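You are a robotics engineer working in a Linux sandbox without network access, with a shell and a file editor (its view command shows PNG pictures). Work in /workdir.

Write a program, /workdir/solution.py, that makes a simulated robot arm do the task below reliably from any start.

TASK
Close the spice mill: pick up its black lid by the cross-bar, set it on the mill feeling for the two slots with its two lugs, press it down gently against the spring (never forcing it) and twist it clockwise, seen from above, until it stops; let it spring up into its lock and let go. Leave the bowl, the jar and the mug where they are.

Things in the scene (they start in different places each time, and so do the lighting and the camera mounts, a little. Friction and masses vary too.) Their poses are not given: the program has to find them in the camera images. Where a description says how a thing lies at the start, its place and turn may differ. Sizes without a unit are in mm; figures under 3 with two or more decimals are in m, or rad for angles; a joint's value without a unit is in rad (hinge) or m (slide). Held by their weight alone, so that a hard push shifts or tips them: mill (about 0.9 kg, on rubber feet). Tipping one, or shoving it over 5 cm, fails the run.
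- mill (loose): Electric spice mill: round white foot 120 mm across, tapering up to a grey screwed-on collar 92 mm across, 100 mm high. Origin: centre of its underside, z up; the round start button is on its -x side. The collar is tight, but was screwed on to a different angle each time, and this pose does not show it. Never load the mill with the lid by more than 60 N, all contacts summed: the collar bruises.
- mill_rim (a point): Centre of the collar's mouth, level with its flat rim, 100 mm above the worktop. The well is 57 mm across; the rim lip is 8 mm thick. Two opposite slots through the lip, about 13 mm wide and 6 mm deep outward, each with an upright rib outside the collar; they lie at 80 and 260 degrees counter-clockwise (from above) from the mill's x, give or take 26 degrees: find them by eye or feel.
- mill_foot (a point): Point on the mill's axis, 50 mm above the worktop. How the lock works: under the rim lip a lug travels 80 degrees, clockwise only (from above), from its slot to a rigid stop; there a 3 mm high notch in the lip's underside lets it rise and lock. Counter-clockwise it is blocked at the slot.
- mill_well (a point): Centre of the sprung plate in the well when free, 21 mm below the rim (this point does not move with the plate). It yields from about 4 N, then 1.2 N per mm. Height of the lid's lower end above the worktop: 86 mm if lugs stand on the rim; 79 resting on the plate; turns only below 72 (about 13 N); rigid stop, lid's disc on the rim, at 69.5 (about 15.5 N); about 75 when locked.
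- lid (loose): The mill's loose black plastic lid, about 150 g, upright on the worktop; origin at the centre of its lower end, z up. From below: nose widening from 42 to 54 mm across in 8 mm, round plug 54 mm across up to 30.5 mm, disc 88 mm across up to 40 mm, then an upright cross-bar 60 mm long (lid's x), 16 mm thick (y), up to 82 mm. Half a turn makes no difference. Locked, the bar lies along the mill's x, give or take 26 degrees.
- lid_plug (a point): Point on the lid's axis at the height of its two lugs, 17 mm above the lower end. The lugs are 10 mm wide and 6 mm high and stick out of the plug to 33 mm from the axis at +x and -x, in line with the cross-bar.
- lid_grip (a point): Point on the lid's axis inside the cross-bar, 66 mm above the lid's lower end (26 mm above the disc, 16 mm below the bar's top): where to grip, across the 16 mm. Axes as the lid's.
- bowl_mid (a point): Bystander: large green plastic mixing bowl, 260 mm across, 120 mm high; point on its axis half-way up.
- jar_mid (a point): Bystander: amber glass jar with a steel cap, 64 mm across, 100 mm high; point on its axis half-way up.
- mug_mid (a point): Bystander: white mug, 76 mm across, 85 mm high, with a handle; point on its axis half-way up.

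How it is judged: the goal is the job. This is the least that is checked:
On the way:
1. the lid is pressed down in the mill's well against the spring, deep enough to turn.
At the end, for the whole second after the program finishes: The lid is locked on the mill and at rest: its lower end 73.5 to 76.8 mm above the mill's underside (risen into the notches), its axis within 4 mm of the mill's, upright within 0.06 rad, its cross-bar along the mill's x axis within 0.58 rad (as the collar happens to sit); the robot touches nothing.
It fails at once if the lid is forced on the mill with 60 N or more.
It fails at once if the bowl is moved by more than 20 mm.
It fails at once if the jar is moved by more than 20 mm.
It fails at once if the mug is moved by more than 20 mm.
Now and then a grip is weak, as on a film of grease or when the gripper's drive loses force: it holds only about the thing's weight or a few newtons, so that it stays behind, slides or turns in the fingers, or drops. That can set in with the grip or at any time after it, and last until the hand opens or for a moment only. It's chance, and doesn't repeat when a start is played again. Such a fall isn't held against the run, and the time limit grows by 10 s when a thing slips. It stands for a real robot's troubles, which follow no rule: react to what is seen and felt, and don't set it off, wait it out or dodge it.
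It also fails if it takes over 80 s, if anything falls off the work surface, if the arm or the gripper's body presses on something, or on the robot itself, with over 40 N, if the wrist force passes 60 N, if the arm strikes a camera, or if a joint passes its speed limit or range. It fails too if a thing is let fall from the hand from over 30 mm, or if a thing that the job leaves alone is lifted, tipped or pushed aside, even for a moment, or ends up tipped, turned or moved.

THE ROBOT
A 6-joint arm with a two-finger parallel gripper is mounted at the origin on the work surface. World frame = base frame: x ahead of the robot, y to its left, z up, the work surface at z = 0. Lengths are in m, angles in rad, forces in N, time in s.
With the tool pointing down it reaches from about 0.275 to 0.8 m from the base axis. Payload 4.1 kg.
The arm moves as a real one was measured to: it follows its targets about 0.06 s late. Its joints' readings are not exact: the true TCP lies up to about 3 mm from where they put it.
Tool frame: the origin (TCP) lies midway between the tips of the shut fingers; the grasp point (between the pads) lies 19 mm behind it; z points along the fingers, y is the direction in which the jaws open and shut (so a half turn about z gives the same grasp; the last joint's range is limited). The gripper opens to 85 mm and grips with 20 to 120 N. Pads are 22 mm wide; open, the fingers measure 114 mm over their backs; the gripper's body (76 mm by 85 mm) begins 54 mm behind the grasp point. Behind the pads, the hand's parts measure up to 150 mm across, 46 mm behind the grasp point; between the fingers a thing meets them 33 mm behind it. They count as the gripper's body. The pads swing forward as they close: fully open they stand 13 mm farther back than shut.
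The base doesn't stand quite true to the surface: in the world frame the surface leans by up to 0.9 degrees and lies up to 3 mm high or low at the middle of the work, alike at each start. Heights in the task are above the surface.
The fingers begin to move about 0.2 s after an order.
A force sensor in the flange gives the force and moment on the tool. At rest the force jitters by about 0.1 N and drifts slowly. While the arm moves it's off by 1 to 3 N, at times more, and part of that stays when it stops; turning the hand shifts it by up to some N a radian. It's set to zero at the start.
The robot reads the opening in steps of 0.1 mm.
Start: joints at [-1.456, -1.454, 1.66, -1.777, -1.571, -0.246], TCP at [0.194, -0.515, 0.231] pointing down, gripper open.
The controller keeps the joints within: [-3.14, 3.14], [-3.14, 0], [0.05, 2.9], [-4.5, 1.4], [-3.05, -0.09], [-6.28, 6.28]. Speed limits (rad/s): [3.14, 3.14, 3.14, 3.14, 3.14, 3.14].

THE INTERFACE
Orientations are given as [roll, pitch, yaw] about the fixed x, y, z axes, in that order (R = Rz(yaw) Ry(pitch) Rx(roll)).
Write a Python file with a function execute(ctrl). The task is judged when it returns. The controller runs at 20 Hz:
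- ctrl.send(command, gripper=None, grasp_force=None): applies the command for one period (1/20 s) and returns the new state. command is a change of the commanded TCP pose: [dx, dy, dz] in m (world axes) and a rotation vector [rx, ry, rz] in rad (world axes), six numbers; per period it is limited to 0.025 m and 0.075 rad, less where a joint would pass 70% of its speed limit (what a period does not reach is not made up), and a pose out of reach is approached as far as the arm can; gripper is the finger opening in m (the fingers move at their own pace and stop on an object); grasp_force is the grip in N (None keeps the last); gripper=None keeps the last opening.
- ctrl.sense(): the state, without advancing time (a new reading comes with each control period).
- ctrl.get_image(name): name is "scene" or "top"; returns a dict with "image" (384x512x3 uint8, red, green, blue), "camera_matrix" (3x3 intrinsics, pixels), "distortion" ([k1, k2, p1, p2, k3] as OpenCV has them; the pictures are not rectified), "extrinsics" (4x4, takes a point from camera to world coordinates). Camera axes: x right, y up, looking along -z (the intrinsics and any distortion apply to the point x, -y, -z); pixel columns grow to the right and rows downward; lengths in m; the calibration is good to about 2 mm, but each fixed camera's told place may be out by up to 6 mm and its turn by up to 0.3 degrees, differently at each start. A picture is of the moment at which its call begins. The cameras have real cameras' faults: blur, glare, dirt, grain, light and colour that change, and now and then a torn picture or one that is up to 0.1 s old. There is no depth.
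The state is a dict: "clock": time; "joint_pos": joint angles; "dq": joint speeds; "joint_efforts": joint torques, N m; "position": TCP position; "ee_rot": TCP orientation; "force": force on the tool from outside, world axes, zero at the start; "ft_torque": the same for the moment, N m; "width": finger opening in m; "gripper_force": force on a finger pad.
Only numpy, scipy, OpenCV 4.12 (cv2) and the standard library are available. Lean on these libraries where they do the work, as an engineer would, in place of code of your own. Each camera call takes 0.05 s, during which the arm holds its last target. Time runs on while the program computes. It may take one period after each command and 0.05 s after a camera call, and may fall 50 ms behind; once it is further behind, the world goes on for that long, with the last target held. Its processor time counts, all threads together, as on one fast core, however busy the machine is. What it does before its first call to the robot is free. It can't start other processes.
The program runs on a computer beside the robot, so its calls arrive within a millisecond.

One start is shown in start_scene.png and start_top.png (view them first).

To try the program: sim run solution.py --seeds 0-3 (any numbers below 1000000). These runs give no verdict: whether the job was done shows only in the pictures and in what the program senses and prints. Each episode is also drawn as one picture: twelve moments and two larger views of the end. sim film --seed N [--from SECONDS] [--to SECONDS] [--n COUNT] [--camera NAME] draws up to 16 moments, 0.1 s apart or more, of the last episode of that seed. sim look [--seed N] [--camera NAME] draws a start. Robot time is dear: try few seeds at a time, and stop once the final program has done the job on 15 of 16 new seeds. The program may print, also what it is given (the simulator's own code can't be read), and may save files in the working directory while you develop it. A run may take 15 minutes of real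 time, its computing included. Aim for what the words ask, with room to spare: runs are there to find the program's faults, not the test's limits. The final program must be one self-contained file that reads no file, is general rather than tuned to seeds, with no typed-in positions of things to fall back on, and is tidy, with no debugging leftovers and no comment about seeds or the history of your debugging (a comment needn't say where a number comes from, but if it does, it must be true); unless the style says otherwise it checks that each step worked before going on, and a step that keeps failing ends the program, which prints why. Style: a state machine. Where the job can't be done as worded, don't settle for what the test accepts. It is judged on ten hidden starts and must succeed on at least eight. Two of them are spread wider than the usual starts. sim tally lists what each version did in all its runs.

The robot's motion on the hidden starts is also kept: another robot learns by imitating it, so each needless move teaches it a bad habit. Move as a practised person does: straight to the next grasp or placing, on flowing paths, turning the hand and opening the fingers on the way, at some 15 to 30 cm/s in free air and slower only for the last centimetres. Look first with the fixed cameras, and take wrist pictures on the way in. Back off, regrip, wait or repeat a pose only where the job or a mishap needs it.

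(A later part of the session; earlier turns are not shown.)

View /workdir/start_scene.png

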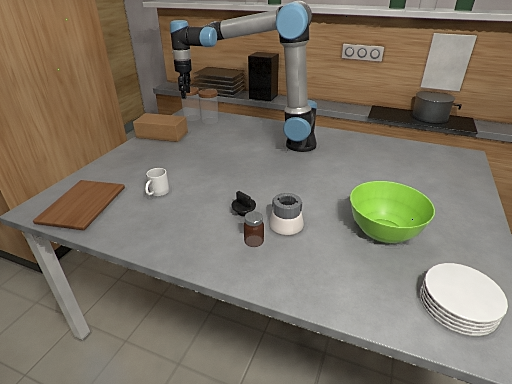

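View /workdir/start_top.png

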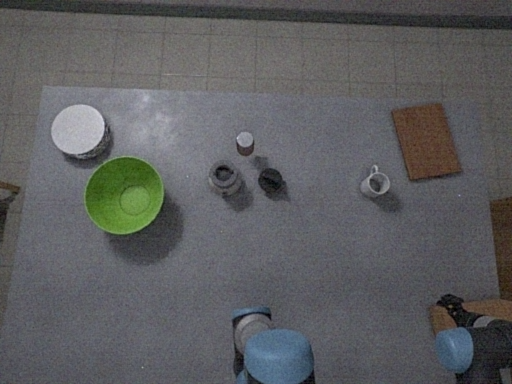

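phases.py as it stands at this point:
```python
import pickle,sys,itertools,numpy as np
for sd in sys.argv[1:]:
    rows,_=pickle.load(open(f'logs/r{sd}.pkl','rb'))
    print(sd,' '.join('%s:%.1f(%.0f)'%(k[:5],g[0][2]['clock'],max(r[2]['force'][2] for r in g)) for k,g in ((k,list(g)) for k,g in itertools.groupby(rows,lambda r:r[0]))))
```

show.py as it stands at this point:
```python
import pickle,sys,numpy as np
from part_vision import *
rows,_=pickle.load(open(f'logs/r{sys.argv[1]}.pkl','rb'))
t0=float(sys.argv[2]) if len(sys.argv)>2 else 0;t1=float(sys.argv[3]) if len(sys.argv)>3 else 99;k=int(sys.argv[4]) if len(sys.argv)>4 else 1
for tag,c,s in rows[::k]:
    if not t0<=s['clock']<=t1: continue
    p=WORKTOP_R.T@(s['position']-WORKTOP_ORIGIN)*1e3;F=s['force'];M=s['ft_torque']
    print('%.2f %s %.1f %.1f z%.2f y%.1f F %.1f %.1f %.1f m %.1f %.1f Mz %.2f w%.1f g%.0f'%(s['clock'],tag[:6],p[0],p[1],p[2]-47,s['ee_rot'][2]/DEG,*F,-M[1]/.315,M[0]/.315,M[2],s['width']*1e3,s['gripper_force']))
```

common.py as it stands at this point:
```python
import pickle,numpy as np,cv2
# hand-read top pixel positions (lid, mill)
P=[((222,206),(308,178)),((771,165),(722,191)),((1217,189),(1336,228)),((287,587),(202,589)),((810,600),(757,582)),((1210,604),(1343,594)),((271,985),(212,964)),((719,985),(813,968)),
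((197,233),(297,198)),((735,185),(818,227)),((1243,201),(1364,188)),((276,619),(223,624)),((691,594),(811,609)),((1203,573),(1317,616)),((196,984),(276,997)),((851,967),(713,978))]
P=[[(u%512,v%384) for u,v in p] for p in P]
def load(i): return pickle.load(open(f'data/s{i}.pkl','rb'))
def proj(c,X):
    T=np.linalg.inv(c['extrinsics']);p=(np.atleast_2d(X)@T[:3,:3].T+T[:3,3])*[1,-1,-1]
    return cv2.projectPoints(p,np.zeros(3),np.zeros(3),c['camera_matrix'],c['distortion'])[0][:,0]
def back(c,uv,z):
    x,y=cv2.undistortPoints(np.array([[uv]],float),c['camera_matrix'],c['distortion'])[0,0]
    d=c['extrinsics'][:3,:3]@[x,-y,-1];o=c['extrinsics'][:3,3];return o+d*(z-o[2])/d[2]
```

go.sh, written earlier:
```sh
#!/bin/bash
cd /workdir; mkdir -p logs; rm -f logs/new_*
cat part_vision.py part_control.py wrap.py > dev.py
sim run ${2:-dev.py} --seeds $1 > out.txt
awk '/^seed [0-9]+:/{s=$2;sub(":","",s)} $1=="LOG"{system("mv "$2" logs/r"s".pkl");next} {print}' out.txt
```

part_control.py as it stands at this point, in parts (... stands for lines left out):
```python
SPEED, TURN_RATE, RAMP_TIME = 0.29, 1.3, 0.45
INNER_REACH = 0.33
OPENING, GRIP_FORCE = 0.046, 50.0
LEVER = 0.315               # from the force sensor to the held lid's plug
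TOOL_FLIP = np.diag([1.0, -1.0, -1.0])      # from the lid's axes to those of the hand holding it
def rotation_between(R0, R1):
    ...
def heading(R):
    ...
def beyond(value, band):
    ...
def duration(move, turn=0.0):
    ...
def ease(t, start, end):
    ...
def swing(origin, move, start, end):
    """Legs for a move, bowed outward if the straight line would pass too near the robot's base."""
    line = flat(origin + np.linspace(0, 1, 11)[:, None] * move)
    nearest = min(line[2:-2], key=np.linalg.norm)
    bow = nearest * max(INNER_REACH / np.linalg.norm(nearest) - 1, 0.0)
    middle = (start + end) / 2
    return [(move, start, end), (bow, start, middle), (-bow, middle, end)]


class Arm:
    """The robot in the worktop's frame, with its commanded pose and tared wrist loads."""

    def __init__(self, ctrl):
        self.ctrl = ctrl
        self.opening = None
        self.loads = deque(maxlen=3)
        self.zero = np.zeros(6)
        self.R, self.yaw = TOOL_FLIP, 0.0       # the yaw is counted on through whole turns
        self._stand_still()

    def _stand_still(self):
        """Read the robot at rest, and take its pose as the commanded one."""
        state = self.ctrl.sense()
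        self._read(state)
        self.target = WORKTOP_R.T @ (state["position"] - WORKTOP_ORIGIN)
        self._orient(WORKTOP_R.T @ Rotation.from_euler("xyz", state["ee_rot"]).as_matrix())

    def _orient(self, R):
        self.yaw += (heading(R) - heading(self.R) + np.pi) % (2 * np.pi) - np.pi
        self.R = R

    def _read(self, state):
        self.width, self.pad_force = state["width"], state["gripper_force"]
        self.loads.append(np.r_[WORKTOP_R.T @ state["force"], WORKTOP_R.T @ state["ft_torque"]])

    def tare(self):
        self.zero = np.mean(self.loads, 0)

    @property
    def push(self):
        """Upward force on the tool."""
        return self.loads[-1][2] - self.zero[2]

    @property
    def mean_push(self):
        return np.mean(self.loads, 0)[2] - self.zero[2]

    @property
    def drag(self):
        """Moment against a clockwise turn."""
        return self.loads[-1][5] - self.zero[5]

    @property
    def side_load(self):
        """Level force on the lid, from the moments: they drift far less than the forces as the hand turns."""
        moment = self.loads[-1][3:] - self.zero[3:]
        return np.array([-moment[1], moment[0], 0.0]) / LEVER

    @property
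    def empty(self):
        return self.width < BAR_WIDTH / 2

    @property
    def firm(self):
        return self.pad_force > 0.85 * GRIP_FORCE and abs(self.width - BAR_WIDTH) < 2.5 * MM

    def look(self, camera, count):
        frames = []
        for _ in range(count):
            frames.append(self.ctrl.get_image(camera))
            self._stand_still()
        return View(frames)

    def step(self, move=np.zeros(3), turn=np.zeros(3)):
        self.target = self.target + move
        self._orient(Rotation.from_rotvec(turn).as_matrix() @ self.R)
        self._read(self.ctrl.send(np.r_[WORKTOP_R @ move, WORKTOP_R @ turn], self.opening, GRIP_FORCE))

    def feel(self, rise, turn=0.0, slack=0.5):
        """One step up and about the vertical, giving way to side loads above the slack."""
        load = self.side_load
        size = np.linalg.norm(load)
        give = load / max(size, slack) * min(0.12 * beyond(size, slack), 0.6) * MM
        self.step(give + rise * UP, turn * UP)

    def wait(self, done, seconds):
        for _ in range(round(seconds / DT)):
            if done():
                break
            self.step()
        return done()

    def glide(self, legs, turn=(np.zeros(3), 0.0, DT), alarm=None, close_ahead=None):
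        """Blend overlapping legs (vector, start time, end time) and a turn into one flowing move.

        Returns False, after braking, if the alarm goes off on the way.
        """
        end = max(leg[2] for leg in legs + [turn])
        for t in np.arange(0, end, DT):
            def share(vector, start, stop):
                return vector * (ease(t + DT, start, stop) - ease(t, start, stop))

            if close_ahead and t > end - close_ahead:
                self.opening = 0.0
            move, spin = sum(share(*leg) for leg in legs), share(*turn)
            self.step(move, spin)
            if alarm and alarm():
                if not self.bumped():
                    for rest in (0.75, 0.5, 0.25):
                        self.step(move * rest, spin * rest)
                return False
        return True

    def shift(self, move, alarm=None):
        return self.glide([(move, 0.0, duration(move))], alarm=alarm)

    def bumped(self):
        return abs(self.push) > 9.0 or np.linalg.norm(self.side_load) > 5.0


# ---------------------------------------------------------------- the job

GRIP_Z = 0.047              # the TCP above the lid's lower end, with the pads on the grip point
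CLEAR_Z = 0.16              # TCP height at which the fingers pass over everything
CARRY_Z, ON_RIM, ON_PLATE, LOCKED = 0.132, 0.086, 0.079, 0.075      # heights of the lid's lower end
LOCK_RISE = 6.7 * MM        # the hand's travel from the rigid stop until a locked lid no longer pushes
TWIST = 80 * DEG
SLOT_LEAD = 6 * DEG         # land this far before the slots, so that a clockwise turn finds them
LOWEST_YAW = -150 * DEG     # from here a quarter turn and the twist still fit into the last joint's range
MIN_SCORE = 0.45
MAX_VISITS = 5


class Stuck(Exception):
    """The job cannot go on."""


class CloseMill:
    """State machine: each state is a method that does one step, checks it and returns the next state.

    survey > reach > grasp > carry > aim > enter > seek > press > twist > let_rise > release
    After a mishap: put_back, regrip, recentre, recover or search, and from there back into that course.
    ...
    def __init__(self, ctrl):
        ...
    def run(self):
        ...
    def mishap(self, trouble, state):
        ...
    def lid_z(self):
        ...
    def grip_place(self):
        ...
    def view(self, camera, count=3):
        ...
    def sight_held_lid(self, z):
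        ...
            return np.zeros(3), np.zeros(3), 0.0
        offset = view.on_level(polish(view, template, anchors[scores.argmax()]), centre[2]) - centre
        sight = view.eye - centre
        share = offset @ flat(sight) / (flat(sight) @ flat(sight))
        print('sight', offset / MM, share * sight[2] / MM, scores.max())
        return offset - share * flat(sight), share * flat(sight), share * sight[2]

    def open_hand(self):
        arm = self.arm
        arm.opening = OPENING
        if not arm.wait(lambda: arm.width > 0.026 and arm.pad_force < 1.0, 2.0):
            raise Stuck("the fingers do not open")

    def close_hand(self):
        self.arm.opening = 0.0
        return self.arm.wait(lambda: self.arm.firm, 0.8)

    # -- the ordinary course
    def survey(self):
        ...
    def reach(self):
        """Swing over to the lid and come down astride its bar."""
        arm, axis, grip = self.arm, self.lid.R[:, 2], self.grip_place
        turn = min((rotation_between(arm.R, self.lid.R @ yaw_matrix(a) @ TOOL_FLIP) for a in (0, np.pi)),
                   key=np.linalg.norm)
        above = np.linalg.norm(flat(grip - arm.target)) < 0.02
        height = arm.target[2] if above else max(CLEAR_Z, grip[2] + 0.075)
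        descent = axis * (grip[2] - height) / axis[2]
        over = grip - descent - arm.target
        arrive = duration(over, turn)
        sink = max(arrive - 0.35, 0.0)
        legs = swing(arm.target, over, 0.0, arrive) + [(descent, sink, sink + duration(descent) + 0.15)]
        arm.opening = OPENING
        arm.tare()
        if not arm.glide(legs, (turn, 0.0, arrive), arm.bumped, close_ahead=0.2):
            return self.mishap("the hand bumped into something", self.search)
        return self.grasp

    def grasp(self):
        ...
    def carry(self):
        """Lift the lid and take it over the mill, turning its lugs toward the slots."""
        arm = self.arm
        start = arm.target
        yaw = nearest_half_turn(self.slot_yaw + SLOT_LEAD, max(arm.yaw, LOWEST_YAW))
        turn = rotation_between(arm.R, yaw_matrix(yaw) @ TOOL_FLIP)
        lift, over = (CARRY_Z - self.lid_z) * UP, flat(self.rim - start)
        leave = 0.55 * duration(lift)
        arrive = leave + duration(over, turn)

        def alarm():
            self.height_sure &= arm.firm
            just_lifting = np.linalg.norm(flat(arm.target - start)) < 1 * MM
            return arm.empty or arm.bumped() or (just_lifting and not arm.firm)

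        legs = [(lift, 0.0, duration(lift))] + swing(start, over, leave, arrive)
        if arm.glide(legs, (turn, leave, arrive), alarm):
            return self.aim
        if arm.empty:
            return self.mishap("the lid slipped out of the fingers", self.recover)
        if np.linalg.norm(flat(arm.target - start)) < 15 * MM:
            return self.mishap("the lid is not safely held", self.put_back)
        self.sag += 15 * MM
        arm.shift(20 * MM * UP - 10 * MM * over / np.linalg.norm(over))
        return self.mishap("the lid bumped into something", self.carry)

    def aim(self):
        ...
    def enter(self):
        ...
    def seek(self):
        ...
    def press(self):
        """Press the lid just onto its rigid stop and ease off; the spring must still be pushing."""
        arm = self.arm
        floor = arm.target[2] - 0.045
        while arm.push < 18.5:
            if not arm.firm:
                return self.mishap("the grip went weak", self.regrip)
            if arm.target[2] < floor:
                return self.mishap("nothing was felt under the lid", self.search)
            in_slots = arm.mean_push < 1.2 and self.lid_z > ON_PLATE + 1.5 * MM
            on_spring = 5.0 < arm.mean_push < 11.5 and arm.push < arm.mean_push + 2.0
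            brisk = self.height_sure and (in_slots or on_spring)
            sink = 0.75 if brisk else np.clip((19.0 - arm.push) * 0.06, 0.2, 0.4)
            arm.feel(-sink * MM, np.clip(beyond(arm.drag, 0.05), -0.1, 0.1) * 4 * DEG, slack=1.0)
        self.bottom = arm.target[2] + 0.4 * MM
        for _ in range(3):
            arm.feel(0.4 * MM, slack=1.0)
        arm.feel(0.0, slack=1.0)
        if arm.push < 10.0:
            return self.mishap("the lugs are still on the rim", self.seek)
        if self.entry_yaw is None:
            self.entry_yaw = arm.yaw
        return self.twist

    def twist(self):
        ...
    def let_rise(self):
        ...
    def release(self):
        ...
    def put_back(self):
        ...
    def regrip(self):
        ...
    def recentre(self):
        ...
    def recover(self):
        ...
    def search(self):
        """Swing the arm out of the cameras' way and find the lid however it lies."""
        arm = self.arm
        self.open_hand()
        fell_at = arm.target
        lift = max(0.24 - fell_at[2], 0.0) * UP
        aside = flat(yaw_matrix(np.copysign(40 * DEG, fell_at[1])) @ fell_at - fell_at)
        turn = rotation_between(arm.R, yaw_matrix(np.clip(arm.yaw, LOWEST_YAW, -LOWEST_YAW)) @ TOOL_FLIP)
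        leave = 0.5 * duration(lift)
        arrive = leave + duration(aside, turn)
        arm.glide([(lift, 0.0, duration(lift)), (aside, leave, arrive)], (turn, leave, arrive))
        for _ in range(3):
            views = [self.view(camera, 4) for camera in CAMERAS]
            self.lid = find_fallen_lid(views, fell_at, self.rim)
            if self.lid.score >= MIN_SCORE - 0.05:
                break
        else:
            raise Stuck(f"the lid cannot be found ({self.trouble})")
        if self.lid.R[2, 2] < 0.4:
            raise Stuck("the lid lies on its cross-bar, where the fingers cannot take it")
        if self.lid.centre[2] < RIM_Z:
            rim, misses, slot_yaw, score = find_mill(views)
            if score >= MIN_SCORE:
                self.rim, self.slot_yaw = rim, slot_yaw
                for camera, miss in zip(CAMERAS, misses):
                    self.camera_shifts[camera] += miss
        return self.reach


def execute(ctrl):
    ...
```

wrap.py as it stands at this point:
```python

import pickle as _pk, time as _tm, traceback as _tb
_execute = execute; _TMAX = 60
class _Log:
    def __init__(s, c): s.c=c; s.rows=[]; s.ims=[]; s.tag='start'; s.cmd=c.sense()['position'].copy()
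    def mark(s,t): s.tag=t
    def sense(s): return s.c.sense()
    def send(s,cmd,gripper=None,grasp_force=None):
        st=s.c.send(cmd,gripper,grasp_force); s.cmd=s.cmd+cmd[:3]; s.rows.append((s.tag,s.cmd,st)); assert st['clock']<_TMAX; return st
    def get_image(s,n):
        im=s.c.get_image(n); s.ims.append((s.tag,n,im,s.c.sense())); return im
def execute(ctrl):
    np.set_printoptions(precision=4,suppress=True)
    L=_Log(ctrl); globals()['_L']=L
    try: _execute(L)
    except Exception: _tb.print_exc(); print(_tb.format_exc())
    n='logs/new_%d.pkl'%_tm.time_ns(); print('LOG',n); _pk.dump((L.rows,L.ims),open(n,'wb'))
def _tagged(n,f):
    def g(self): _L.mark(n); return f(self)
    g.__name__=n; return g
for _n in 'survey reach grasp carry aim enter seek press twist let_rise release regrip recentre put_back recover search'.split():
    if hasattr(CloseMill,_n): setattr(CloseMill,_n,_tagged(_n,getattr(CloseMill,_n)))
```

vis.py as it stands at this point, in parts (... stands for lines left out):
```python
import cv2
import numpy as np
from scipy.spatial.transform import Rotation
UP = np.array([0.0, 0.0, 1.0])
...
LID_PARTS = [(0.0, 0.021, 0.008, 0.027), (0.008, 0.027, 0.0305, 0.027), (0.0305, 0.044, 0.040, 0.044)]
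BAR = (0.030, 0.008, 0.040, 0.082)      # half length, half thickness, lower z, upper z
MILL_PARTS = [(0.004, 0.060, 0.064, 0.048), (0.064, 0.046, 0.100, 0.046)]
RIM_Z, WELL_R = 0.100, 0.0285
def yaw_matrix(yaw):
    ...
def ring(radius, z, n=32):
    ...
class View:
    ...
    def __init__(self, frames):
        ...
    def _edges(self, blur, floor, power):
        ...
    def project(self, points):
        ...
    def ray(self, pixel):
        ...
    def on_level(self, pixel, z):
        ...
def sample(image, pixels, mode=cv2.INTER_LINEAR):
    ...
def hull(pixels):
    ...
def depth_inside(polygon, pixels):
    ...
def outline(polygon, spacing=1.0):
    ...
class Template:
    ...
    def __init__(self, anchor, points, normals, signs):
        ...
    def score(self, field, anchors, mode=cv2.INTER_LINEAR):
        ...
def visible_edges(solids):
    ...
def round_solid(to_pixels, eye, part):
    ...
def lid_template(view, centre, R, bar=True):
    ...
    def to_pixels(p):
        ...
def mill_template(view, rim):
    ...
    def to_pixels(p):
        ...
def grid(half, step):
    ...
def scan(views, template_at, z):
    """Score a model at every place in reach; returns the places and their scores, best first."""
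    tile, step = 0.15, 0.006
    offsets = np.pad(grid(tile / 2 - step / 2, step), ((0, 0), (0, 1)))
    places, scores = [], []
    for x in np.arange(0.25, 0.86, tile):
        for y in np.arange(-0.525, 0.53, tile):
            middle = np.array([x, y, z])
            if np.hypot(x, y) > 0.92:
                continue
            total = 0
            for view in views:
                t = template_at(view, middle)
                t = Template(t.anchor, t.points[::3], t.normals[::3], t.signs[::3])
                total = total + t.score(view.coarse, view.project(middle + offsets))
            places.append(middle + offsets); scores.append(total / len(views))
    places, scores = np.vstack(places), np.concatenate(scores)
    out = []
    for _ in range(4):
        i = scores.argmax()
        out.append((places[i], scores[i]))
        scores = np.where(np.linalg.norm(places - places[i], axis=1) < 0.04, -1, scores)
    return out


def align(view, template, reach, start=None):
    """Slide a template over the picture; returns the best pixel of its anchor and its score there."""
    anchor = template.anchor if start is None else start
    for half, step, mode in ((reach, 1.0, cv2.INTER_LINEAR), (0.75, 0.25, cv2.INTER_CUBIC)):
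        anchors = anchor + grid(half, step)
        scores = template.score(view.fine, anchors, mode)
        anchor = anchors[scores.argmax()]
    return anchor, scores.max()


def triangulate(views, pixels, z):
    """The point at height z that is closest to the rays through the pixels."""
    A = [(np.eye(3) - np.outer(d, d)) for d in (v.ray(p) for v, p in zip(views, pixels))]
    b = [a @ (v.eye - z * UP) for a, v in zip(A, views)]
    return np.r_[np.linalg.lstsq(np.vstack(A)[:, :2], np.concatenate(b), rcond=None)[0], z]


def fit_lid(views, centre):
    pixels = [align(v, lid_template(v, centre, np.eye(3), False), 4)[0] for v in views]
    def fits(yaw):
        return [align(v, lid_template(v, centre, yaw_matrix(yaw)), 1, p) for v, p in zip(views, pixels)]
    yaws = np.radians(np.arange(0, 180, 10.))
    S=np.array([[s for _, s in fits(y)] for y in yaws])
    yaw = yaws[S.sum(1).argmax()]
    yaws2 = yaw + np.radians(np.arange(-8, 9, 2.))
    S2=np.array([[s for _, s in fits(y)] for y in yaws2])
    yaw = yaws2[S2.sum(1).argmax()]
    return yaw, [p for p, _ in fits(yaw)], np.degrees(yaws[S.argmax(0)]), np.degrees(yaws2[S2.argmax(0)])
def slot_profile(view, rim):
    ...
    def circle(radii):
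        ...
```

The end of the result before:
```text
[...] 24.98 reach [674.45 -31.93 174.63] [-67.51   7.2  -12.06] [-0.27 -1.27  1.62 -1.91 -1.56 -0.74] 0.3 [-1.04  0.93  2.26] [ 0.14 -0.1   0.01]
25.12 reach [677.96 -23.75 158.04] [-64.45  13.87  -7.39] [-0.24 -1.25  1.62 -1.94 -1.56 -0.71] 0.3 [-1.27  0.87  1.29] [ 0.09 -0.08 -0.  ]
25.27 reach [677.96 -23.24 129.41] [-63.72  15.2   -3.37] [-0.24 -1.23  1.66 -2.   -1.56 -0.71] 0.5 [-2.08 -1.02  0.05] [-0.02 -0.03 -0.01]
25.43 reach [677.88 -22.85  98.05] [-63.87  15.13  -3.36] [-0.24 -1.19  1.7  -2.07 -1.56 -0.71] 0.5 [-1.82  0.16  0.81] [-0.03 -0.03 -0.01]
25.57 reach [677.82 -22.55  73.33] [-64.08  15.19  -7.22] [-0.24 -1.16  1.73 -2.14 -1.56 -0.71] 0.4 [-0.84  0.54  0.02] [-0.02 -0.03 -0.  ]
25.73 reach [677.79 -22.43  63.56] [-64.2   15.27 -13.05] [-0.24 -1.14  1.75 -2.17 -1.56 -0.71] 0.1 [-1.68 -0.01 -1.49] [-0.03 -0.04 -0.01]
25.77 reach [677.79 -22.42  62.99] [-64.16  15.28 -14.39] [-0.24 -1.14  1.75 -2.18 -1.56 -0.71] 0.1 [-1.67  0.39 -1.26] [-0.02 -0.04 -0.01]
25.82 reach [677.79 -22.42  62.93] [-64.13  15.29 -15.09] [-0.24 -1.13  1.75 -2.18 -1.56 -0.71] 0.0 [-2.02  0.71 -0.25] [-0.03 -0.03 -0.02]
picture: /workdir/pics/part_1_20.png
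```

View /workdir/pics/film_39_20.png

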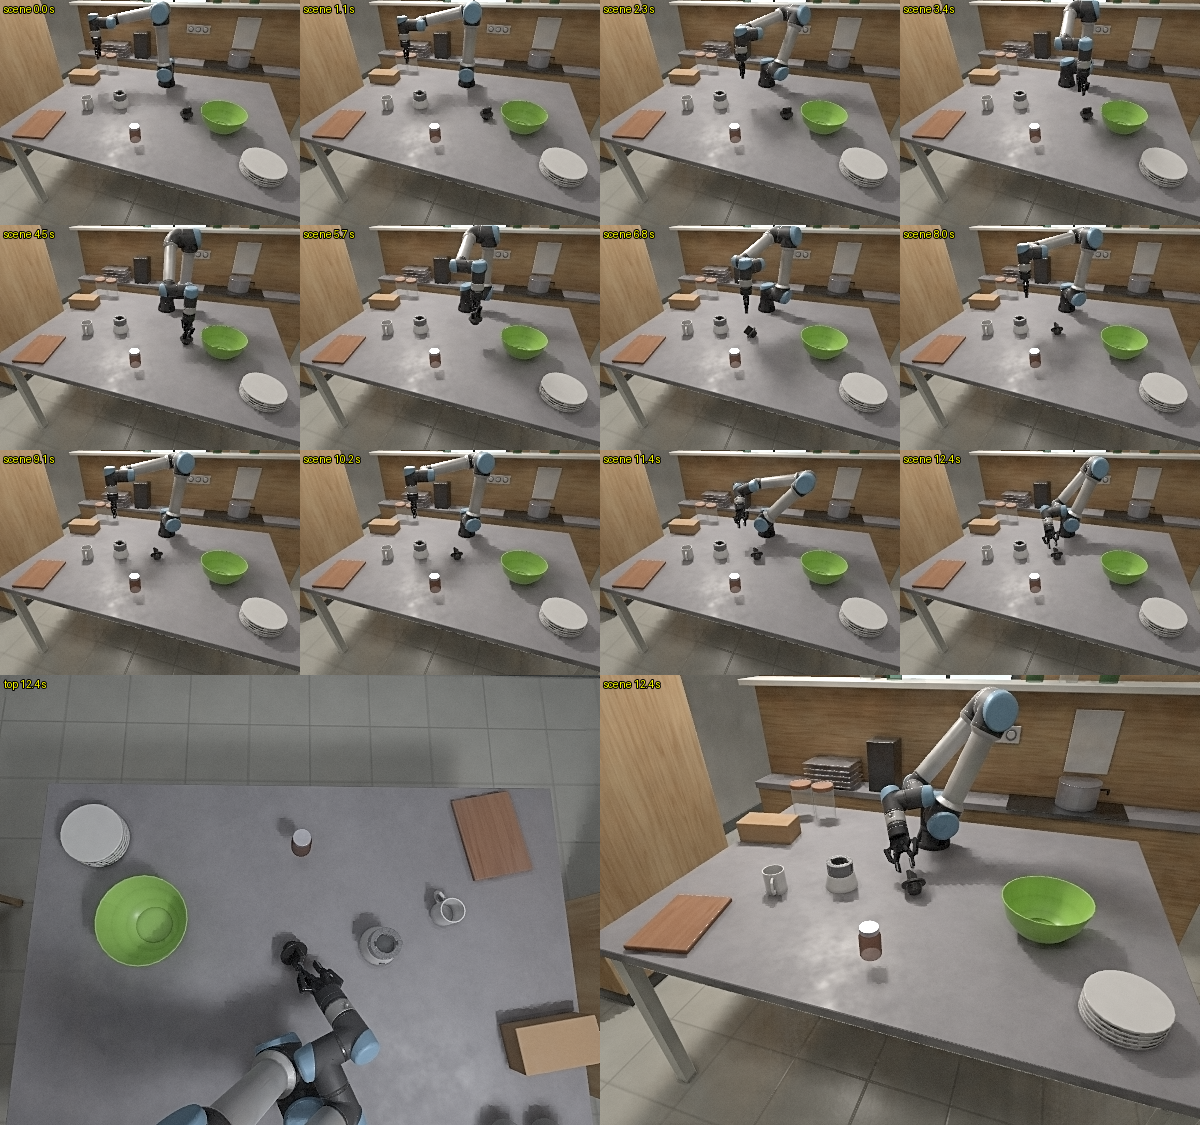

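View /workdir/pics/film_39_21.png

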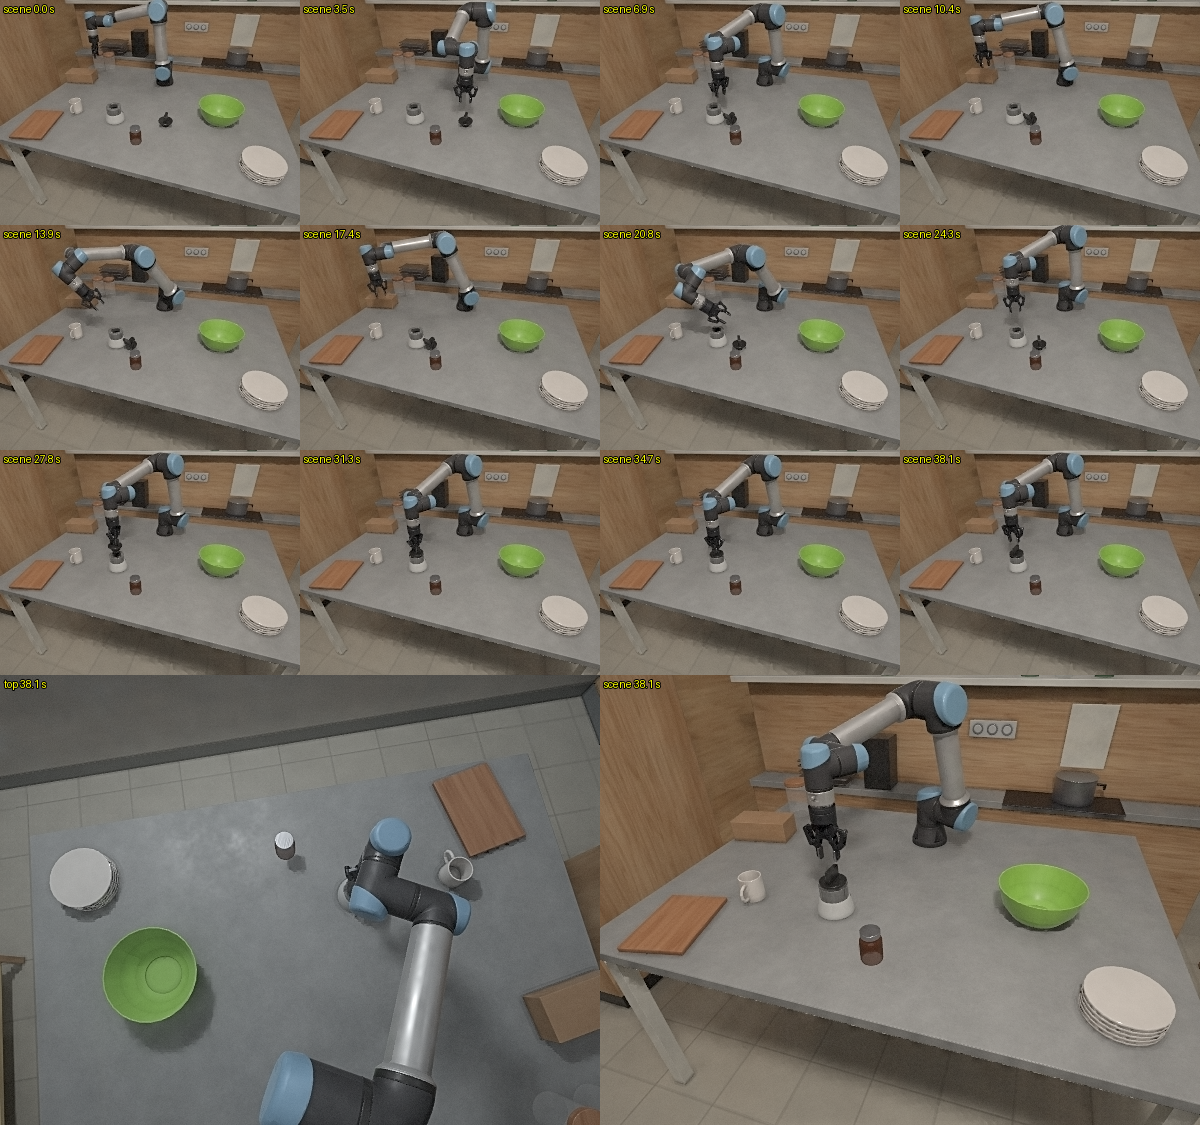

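```bash
cd /workdir; python3 - <<'E'
s=open('part_control.py').read()
a=s.index('        for _ in range(3):\n            views = [self.view(camera, 4)');b=s.index('def execute')
s=s[:a]+'''        for _ in range(4):
            self.lid = find_fallen_lid([self.view(camera, 4) for camera in CAMERAS], fell_at, self.rim)
            views = [self.view(camera) for camera in CAMERAS]
            at_rest = fit_lid(views, self.lid.centre, self.lid.R, 2 * MM, 2 * MM).score > 0.9 * self.lid.score
            if at_rest and self.lid.score >= MIN_SCORE - 0.05:
                break
        else:
            raise Stuck(f"the lid cannot be found ({self.trouble})")
        if self.lid.centre[2] > RIM_Z:
            return self.reach
        if self.lid.R[2, 2] < 0.0:
            raise Stuck("the lid lies on its cross-bar, where the fingers cannot take it")
        rim, misses, slot_yaw, score = find_mill(views)
        if score >= MIN_SCORE:
            self.rim, self.slot_yaw = rim, slot_yaw
            for camera, miss in zip(CAMERAS, misses):
                self.camera_shifts[camera] += miss
        return self.reach if self.lid.R[2, 2] > 0.9 else self.stand_up

    def stand_up(self):
        """Rock a tipped lid back onto its nose with a short push on the end of its bar."""
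        arm, R = self.arm, self.lid.R
        lean = flat(R[:, 2]) / np.linalg.norm(flat(R[:, 2]))
        bar_end = np.abs(lean @ R) @ (BAR_LENGTH / 2, BAR_WIDTH / 2, BAR_TOP - DISC_TOP)
        behind = flat(self.lid.centre) + lean * (bar_end + 22 * MM) + 32 * MM * UP
        yaw = nearest_half_turn(np.arctan2(lean[1], lean[0]), arm.yaw)
        arm.opening = 8 * MM
        if not self.come_down(behind, yaw_matrix(yaw) @ TOOL_FLIP, UP, gently=1.0):
            return self.mishap("the hand bumped into something", self.search)
        arm.glide([(-58 * MM * lean, 0.0, 0.5), (28 * MM * UP, 0.0, 0.5)], alarm=arm.bumped)
        arm.glide([(20 * MM * lean, 0.0, 0.4), (70 * MM * UP, 0.0, 0.7)])
        return self.mishap("the lid had tipped over", self.search)


'''+s[b:]
a=s.index('        arm, axis, grip = self.arm, self.lid.R[:, 2]');b=s.index('    def grasp')
s=s[:a]+'''        arm = self.arm
        R = min((self.lid.R @ yaw_matrix(a) @ TOOL_FLIP for a in (0.0, np.pi)),
                key=lambda R: np.linalg.norm(rotation_between(arm.R, R)))
        arm.opening = OPENING
        on_mill = self.lid.centre[2] > RIM_Z
        if not self.come_down(self.grip_place, R, self.lid.R[:, 2], gently=1.2 if on_mill else 0.15, close_ahead=0.2):
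            return self.mishap("the hand bumped into something", self.search)
        return self.grasp

'''+s[b:]
s=s.replace('''    def open_hand(self):''','''    def come_down(self, place, R, axis, gently, close_ahead=None):
        """Swing over a place, turning the hand on the way, and sink to it along an axis.

        The descent is drawn out by `gently` seconds. Returns False if the hand bumps into something.
        """
        arm = self.arm
        above = np.linalg.norm(flat(place - arm.target)) < 0.02
        height = arm.target[2] if above else max(CLEAR_Z, place[2] + 0.06)
        descent = axis * (place[2] - height) / axis[2]
        over, turn = place - descent - arm.target, rotation_between(arm.R, R)
        arrive = duration(over, turn)
        sink = max(arrive - 0.35, 0.0)
        legs = swing(arm.target, over, 0.0, arrive) + [(descent, sink, sink + duration(descent) + gently)]
        arm.tare()
        return arm.glide(legs, (turn, 0.0, arrive), arm.bumped, close_ahead)

    def open_hand(self):''')
s=s.replace("recover or search, and from there","recover, search or stand_up, and from there")
open('part_control.py','w').write(s)
E
sed -i 's/recover search/recover search stand_up/' wrap.py
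cat > mk.sh <<'E'
cat part_vision.py part_control.py wrap.py inject.py > drop.py; echo "_TAG,_AT,_LEN='$1',$2,3" >> drop.py
E
bash mk.sh carry 19; ./go.sh 20-23 drop.py; python3 phases.py 20 21 22 23
```

```text
seed 20: ran (34.94 s, 1.39 s of it while the program computed)
  peaks (forces smoothed over 0.04 s; joint_speed as a share of its limit): {'wrist_N': 18.54, 'joint_speed': 0.31}
  printed:
    survey [ 0.4343 -0.2346  0.1   ] [0.4595 0.2485 0.04  ] 0.7630516 0.7355246
    the lid slipped out of the fingers; next: recover
    [(0.54, array([0.5071, 0.015 , 0.04  ]), array([0., 0., 1.])), (0.55, array([0.5064, 0.0177, 0.041 ]), array([ 0.4568, -0.5125,  0.7271])), (0.49, array([0.5139, 0.0267, 0.036 ]), array([ 0.8192,  0.    , -0.5736]))]
    the lid had tipped over; next: search
    sight [-0.3889  0.3487  0.    ] -0.08262177901327872 0.5034964
    risen 6.500000000000034 turned 99.82822038445839 slot err -2.3643302352346667
    final 0.5206326
    The lid is locked on the mill.
seed 21: ran (33.54 s, 1.34 s of it while the program computed)
  peaks (forces smoothed over 0.04 s; joint_speed as a share of its limit): {'wrist_N': 17.35, 'joint_speed': 0.47}
  printed:
    survey [ 0.6155 -0.1738  0.1   ] [0.5879 0.1547 0.04  ] 0.7627251 0.67867154
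    the lid slipped out of the fingers; next: recover
    [(0.55, array([ 0.6337, -0.0162,  0.04  ]), array([0., 0., 1.])), (0.66, array([ 0.6329, -0.0181,  0.041 ]), array([ 0.4397, -0.6561,  0.6134])), (0.51, array([ 0.6289, -0.0131,  0.036 ]), array([-0.4426,  0.6281, -0.64  ])), (0.44, array([ 0.609 , -0.1723,  0.1265]), array([-0.4261, -0.1355,  0.8945]))]
    the lid had tipped over; next: search
    sight [-0.6547 -2.4562  0.    ] -1.013050647016111 0.4729434
    risen 6.900000000000045 turned 79.87153977712966 slot err -1.7970731135575766
    final 0.48785943
    The lid is locked on the mill.
seed 22: ran (45.23 s, 3.13 s of it while the program computed)
  peaks (forces smoothed over 0.04 s; joint_speed as a share of its limit): {'wrist_N': 18.74, 'joint_speed': 0.49}
  printed:
    survey [0.53   0.1453 0.1   ] [ 0.6073 -0.0943  0.04  ] 0.7005458 0.77097654
    the lid slipped out of the fingers; next: recover
    [(0.56, array([ 0.5653, -0.0357,  0.04  ]), array([0., 0., 1.])), (0.69, array([ 0.563 , -0.0357,  0.041 ]), array([-0.1777, -0.7786,  0.6018])), (0.46, array([ 0.5675, -0.0287,  0.036 ]), array([ 0.1713,  0.7805, -0.6013])), (0.41, array([0.518 , 0.1388, 0.1265]), array([-0.1216, -0.0888,  0.9886]))]
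    the lid had tipped over; next: search
    [(0.52, array([ 0.5916, -0.0371,  0.04  ]), array([0., 0., 1.])), (0.58, array([ 0.5905, -0.0339,  0.041 ]), array([-0.2624, -0.7683,  0.5838])), (0.54, array([ 0.59  , -0.0369,  0.036 ]), array([-0.4922, -0.1536, -0.8568]))]
    the lid had tipped over; next: search
    the lid is not safely held; next: put_back
    sight [-9.4261 -1.7743 -0.    ] -5.412175421616055 0.6123014
    risen 6.700000000000039 turned 79.73958990307192 slot err 0.9499127456750021
    final 0.5992513
    The lid is locked on the mill.
seed 23: ran (11.91 s, 1.31 s of it while the program computed)
  peaks (forces smoothed over 0.04 s; joint_speed as a share of its limit): {'wrist_N': 3.2, 'joint_speed': 0.49}
  printed:
    survey [ 0.6074 -0.0332  0.1   ] [0.6271 0.1116 0.04  ] 0.66032827 0.6968509
    the lid slipped out of the fingers; next: recover
    [(0.48, array([0.6109, 0.1161, 0.04  ]), array([0., 0., 1.])), (0.58, array([0.6035, 0.1062, 0.041 ]), array([-0.3934, -0.665 ,  0.6349])), (0.66, array([0.6085, 0.1122, 0.036 ]), array([ 0.367 ,  0.6678, -0.6475])), (0.4, array([ 0.5884, -0.0342,  0.1185]), array([-0.6342, -0.036 ,  0.7724]))]
    Stopped: the lid lies on its cross-bar, where the fingers cannot take it
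seed 20 drawn, picture: /workdir/pics/film_43_20.png
seed 21 drawn, picture: /workdir/pics/film_43_21.png
seed 22 drawn, picture: /workdir/pics/film_43_22.png
seed 23 drawn, picture: /workdir/pics/film_43_23.png
4 run
20 reach:0.6(2) grasp:4.5(1) carry:4.7(2) recov:6.3(1) searc:6.7(2) stand:10.4(3) searc:15.0(2) reach:18.4(2) grasp:21.1(0) carry:21.4(1) aim:23.6(-0) enter:24.3(5) seek:25.3(7) press:26.0(19) twist:27.7(14) let_r:31.8(11) relea:32.6(2)
21 reach:0.6(2) grasp:4.4(2) carry:4.6(2) recov:6.2(0) searc:6.6(2) stand:10.6(2) searc:15.4(1) reach:19.0(3) grasp:21.8(1) carry:22.1(1) aim:23.7(-1) enter:24.5(4) seek:25.8(5) press:26.5(18) twist:28.1(14) let_r:30.3(11) relea:31.2(2)
22 reach:0.6(2) grasp:3.7(2) carry:4.0(1) recov:5.6(1) searc:6.0(2) stand:10.5(2) searc:15.7(3) stand:20.0(2) searc:24.5(3) reach:28.0(3) grasp:30.8(2) carry:31.1(1) put_b:31.5(2) grasp:32.8(1) carry:33.3(1) aim:35.1(0) enter:35.9(5) seek:37.6(5) press:38.2(19) twist:39.9(14) let_r:42.1(11) relea:42.9(2)
23 reach:0.6(2) grasp:4.3(2) carry:4.6(2) recov:6.2(0) searc:6.6(2)
```

```bash
cd /workdir; python3 show.py 20 27.4 32.7 2; python3 - <<'E'
import pickle,numpy as np,glob,cv2
for f in sorted(glob.glob('logs/r*.pkl')):
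    rows,_=pickle.load(open(f,'rb'))
    t=[r[2]['ft_torque'][2] for r in rows if r[0]=='twist'];a=[r[2]['ft_torque'][2] for r in rows if r[0]=='aim']
    if t:
        t=np.array(t+[r[2]['ft_torque'][2] for r in rows if r[0]=='let_rise'][:2])-a[0];print(f,np.round(t[[2,6,12,18,24,30]],2),np.round(t[-12:],2))
from common import proj
rows,ims=pickle.load(open('logs/r23.pkl','rb'))
o=[]
for i in (ims[-4],ims[-1]):
    u=proj(i[2],[.608,.07,.04])[0];o.append(cv2.resize(cv2.getRectSubPix(i[2]['image'],(100,100),tuple(u))[...,::-1],None,fx=6,fy=6,interpolation=cv2.INTER_CUBIC))
cv2.imwrite('pics/cur.png',np.hstack(o))
E
```

View /workdir/pics/cur.png

```text
27.49 press 435.5 -235.2 z69.85 y-90.4 F 0.3 1.3 19.1 m -1.9 1.7 Mz -0.01 w15.4 g52
27.59 press 435.3 -235.0 z70.02 y-90.4 F 2.3 0.2 13.7 m 0.3 0.1 Mz -0.02 w15.4 g51
27.69 press 435.3 -235.0 z70.71 y-90.4 F 3.1 -0.2 13.2 m 0.8 -0.4 Mz -0.02 w15.4 g51
27.79 twist 435.2 -235.0 z70.80 y-90.9 F 2.4 0.5 13.3 m 0.3 -0.3 Mz 0.00 w15.4 g51
27.89 twist 435.2 -234.9 z70.72 y-93.3 F 2.5 0.3 12.6 m -0.2 0.1 Mz 0.03 w15.4 g51
27.99 twist 435.2 -234.9 z70.70 y-97.6 F 3.0 0.1 12.6 m -0.3 0.2 Mz 0.01 w15.4 g51
28.09 twist 435.1 -234.9 z70.70 y-103.1 F 4.1 -0.2 13.7 m -0.3 0.3 Mz 0.01 w15.4 g51
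28.19 twist 435.1 -234.9 z70.69 y-108.7 F 4.4 -1.0 13.8 m -0.3 0.2 Mz -0.00 w15.4 g51
28.29 twist 435.1 -234.9 z70.69 y-114.3 F 4.3 -0.9 12.9 m -0.3 0.2 Mz -0.01 w15.4 g51
28.39 twist 435.1 -234.9 z70.69 y-119.9 F 4.6 -0.4 13.5 m -0.3 0.2 Mz -0.01 w15.4 g51
28.49 twist 435.1 -234.9 z70.69 y-125.5 F 5.2 -1.6 12.4 m -0.3 0.2 Mz -0.04 w15.4 g51
28.59 twist 435.1 -234.9 z70.69 y-131.1 F 5.2 -2.2 13.2 m -0.4 0.2 Mz -0.03 w15.4 g51
28.69 twist 435.1 -234.8 z70.66 y-136.7 F 5.0 -1.3 13.9 m -0.5 0.9 Mz -0.06 w15.4 g51
28.79 twist 435.1 -234.8 z70.64 y-142.3 F 5.2 -0.5 13.3 m -0.6 1.3 Mz -0.06 w15.4 g51
28.89 twist 435.1 -234.6 z70.59 y-147.9 F 5.9 -0.8 13.3 m -0.8 2.0 Mz -0.06 w15.4 g51
28.99 twist 435.0 -234.5 z70.62 y-153.5 F 5.7 -2.9 14.2 m -0.7 1.2 Mz -0.08 w15.4 g51
29.09 twist 434.9 -234.4 z70.59 y-158.9 F 5.5 -1.2 13.5 m -0.7 1.9 Mz -0.09 w15.4 g51
29.19 twist 434.9 -234.3 z70.62 y-162.6 F 6.3 -2.4 13.2 m -0.3 1.3 Mz -0.10 w15.4 g51
29.29 twist 434.9 -234.2 z70.64 y-164.7 F 6.4 -3.4 13.1 m -0.4 1.1 Mz -0.11 w15.4 g51
29.39 twist 434.9 -234.2 z70.63 y-165.9 F 5.4 -2.7 13.4 m -0.6 1.3 Mz -0.09 w15.4 g51
29.49 twist 434.9 -234.2 z70.62 y-166.9 F 6.1 -3.1 13.0 m -0.6 1.3 Mz -0.10 w15.4 g51
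29.59 twist 434.9 -234.1 z70.61 y-167.9 F 6.2 -3.1 13.2 m -0.4 1.8 Mz -0.04 w15.4 g51
29.69 twist 434.9 -233.9 z70.59 y-168.9 F 6.4 -2.2 13.3 m -0.3 3.0 Mz 0.04 w15.4 g51
29.79 twist 434.8 -233.5 z70.58 y-169.9 F 6.1 -1.6 14.1 m -0.2 3.5 Mz 0.05 w15.4 g51
29.89 twist 434.8 -233.0 z70.59 y-170.9 F 6.5 -2.4 13.3 m 0.0 2.5 Mz 0.17 w15.4 g51
29.99 twist 434.8 -232.8 z70.63 y-171.9 F 6.8 -5.3 12.2 m 0.2 0.1 Mz 0.20 w15.4 g51
30.09 twist 434.8 -232.8 z70.63 y-172.9 F 5.5 -5.5 11.9 m 0.1 0.1 Mz 0.21 w15.4 g51
30.19 twist 434.8 -232.8 z70.63 y-173.9 F 6.6 -5.3 12.1 m 0.1 0.1 Mz 0.19 w15.4 g51
30.29 twist 434.8 -232.8 z70.63 y-174.9 F 6.7 -5.1 12.0 m 0.1 0.1 Mz 0.20 w15.4 g51
30.39 twist 434.8 -232.8 z70.63 y-175.9 F 6.5 -5.5 12.7 m 0.1 0.1 Mz 0.20 w15.4 g51
30.49 twist 434.8 -232.8 z70.63 y-176.9 F 6.7 -5.8 11.8 m 0.0 0.1 Mz 0.19 w15.4 g51
30.59 twist 434.8 -232.8 z70.63 y-177.9 F 6.6 -5.1 11.9 m 0.0 0.1 Mz 0.20 w15.4 g51
30.69 twist 434.8 -232.8 z70.62 y-178.9 F 6.6 -6.2 12.2 m 0.0 0.1 Mz 0.19 w15.4 g51
30.79 twist 434.8 -232.8 z70.63 y-179.9 F 6.6 -6.2 11.6 m -0.0 0.0 Mz 0.19 w15.4 g51
30.89 twist 434.8 -232.8 z70.63 y179.1 F 6.9 -6.5 12.6 m 0.0 0.1 Mz 0.19 w15.4 g51
30.99 twist 434.8 -232.8 z70.63 y178.1 F 6.2 -5.5 11.7 m -0.0 0.1 Mz 0.20 w15.4 g51
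31.09 twist 434.8 -232.8 z70.63 y177.1 F 6.2 -5.9 11.7 m 0.0 0.1 Mz 0.19 w15.4 g51
31.19 twist 434.8 -232.8 z70.63 y176.1 F 6.1 -6.2 11.9 m 0.0 0.1 Mz 0.20 w15.4 g51
31.29 twist 434.8 -232.8 z70.63 y175.1 F 6.2 -6.6 12.3 m 0.0 0.0 Mz 0.19 w15.4 g51
31.39 twist 434.8 -232.8 z70.63 y174.1 F 6.9 -7.2 12.4 m 0.0 0.0 Mz 0.17 w15.4 g51
31.49 twist 434.8 -232.8 z70.63 y173.1 F 6.6 -6.9 12.1 m 0.0 0.0 Mz 0.16 w15.4 g51
31.59 twist 434.8 -232.8 z70.63 y172.1 F 6.8 -6.9 12.1 m 0.0 0.0 Mz 0.16 w15.4 g51
31.69 twist 434.8 -232.8 z70.63 y171.1 F 6.5 -6.7 11.9 m -0.0 0.0 Mz 0.17 w15.4 g51
31.79 twist 434.8 -232.8 z70.62 y170.1 F 6.3 -6.7 11.8 m -0.0 0.0 Mz 0.17 w15.4 g51
31.89 let_ri 434.7 -232.8 z70.97 y169.7 F 7.0 -7.7 10.0 m 0.4 -0.3 Mz 0.12 w15.4 g51
31.99 let_ri 434.7 -232.8 z71.91 y169.8 F 6.9 -7.2 9.1 m 0.6 -0.3 Mz 0.08 w15.4 g51
32.09 let_ri 434.7 -232.8 z72.86 y169.8 F 6.9 -7.0 7.1 m 0.8 -0.6 Mz 0.08 w15.4 g50
32.19 let_ri 434.7 -232.8 z73.81 y169.8 F 7.0 -7.9 6.6 m 1.1 -0.9 Mz 0.09 w15.4 g50
32.29 let_ri 434.6 -232.8 z74.71 y169.8 F 7.7 -7.4 5.6 m 1.1 -1.0 Mz 0.09 w15.4 g50
32.39 let_ri 434.6 -232.7 z75.14 y169.8 F 7.3 -7.3 4.9 m 1.1 -0.9 Mz 0.05 w15.4 g50
32.49 let_ri 434.6 -232.7 z75.49 y169.8 F 7.6 -7.4 2.8 m 1.3 -1.0 Mz -0.00 w15.4 g50
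32.59 releas 434.5 -232.7 z75.61 y169.8 F 7.8 -8.1 -0.2 m 1.3 -1.4 Mz -0.08 w15.4 g49
32.69 releas 434.5 -232.7 z75.61 y169.8 F 8.3 -8.0 0.2 m 1.5 -1.6 Mz -0.09 w15.4 g49
logs/r0.pkl [0.04 0.05 0.07 0.09 0.11 0.11] [0.12 0.13 0.12 0.12 0.13 0.17 0.21 0.24 0.25 0.31 0.38 0.21]
logs/r1.pkl [0.07 0.06 0.09 0.11 0.13 0.14] [0.12 0.12 0.11 0.12 0.12 0.11 0.12 0.16 0.21 0.31 0.38 0.19]
logs/r10.pkl [0.07 0.05 0.06 0.05 0.04 0.02] [0.04 0.05 0.04 0.07 0.11 0.16 0.18 0.19 0.2  0.34 0.42 0.21]
logs/r11.pkl [0.04 0.03 0.04 0.06 0.04 0.03] [0.03 0.03 0.05 0.1  0.15 0.2  0.23 0.23 0.24 0.33 0.33 0.15]
logs/r12.pkl [0.05 0.07 0.06 0.08 0.07 0.05] [0.04 0.03 0.04 0.04 0.06 0.1  0.15 0.16 0.19 0.32 0.41 0.21]
logs/r13.pkl [0.05 0.05 0.06 0.06 0.12 0.13] [0.13 0.13 0.13 0.12 0.15 0.14 0.15 0.2  0.26 0.41 0.49 0.31]
logs/r14.pkl [0.04 0.05 0.11 0.08 0.09 0.09] [0.07 0.08 0.07 0.09 0.12 0.15 0.21 0.22 0.23 0.33 0.36 0.19]
logs/r15.pkl [0.06 0.13 0.15 0.18 0.17 0.17] [0.17 0.18 0.17 0.17 0.18 0.2  0.24 0.29 0.3  0.34 0.32 0.17]
logs/r2.pkl [0.05 0.06 0.09 0.06 0.07 0.06] [0.08 0.07 0.06 0.06 0.1  0.16 0.19 0.22 0.23 0.34 0.39 0.2 ]
logs/r20.pkl [ 0.03  0.01 -0.02 -0.04 -0.06 -0.08] [0.19 0.18 0.18 0.17 0.19 0.18 0.18 0.18 0.19 0.19 0.15 0.13]
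logs/r21.pkl [0.08 0.07 0.1  0.13 0.11 0.09] [0.11 0.11 0.08 0.08 0.13 0.17 0.21 0.24 0.23 0.32 0.34 0.2 ]
logs/r22.pkl [0.04 0.04 0.08 0.08 0.13 0.12] [0.1  0.1  0.1  0.1  0.12 0.17 0.22 0.24 0.26 0.37 0.46 0.25]
logs/r3.pkl [0.04 0.04 0.04 0.06 0.07 0.07] [0.06 0.07 0.07 0.07 0.08 0.13 0.17 0.22 0.24 0.36 0.35 0.2 ]
logs/r4.pkl [0.03 0.04 0.04 0.06 0.07 0.07] [0.09 0.08 0.08 0.11 0.14 0.17 0.2  0.24 0.25 0.38 0.37 0.2 ]
logs/r5.pkl [0.04 0.05 0.1  0.13 0.15 0.18] [0.17 0.18 0.18 0.18 0.2  0.22 0.25 0.3  0.31 0.32 0.33 0.2 ]
logs/r7.pkl [0.03 0.04 0.08 0.08 0.09 0.09] [0.07 0.07 0.09 0.11 0.15 0.2  0.22 0.24 0.26 0.38 0.36 0.23]
logs/r8.pkl [ 0.03  0.01 -0.   -0.   -0.02 -0.04] [-0.04 -0.05 -0.04 -0.02  0.04  0.06  0.08  0.15  0.3   0.32  0.29  0.1 ]
logs/r9.pkl [0.03 0.06 0.1  0.07 0.07 0.03] [ 0.   -0.   -0.    0.04  0.09  0.12  0.16  0.17  0.28  0.46  0.39  0.2 ]
```

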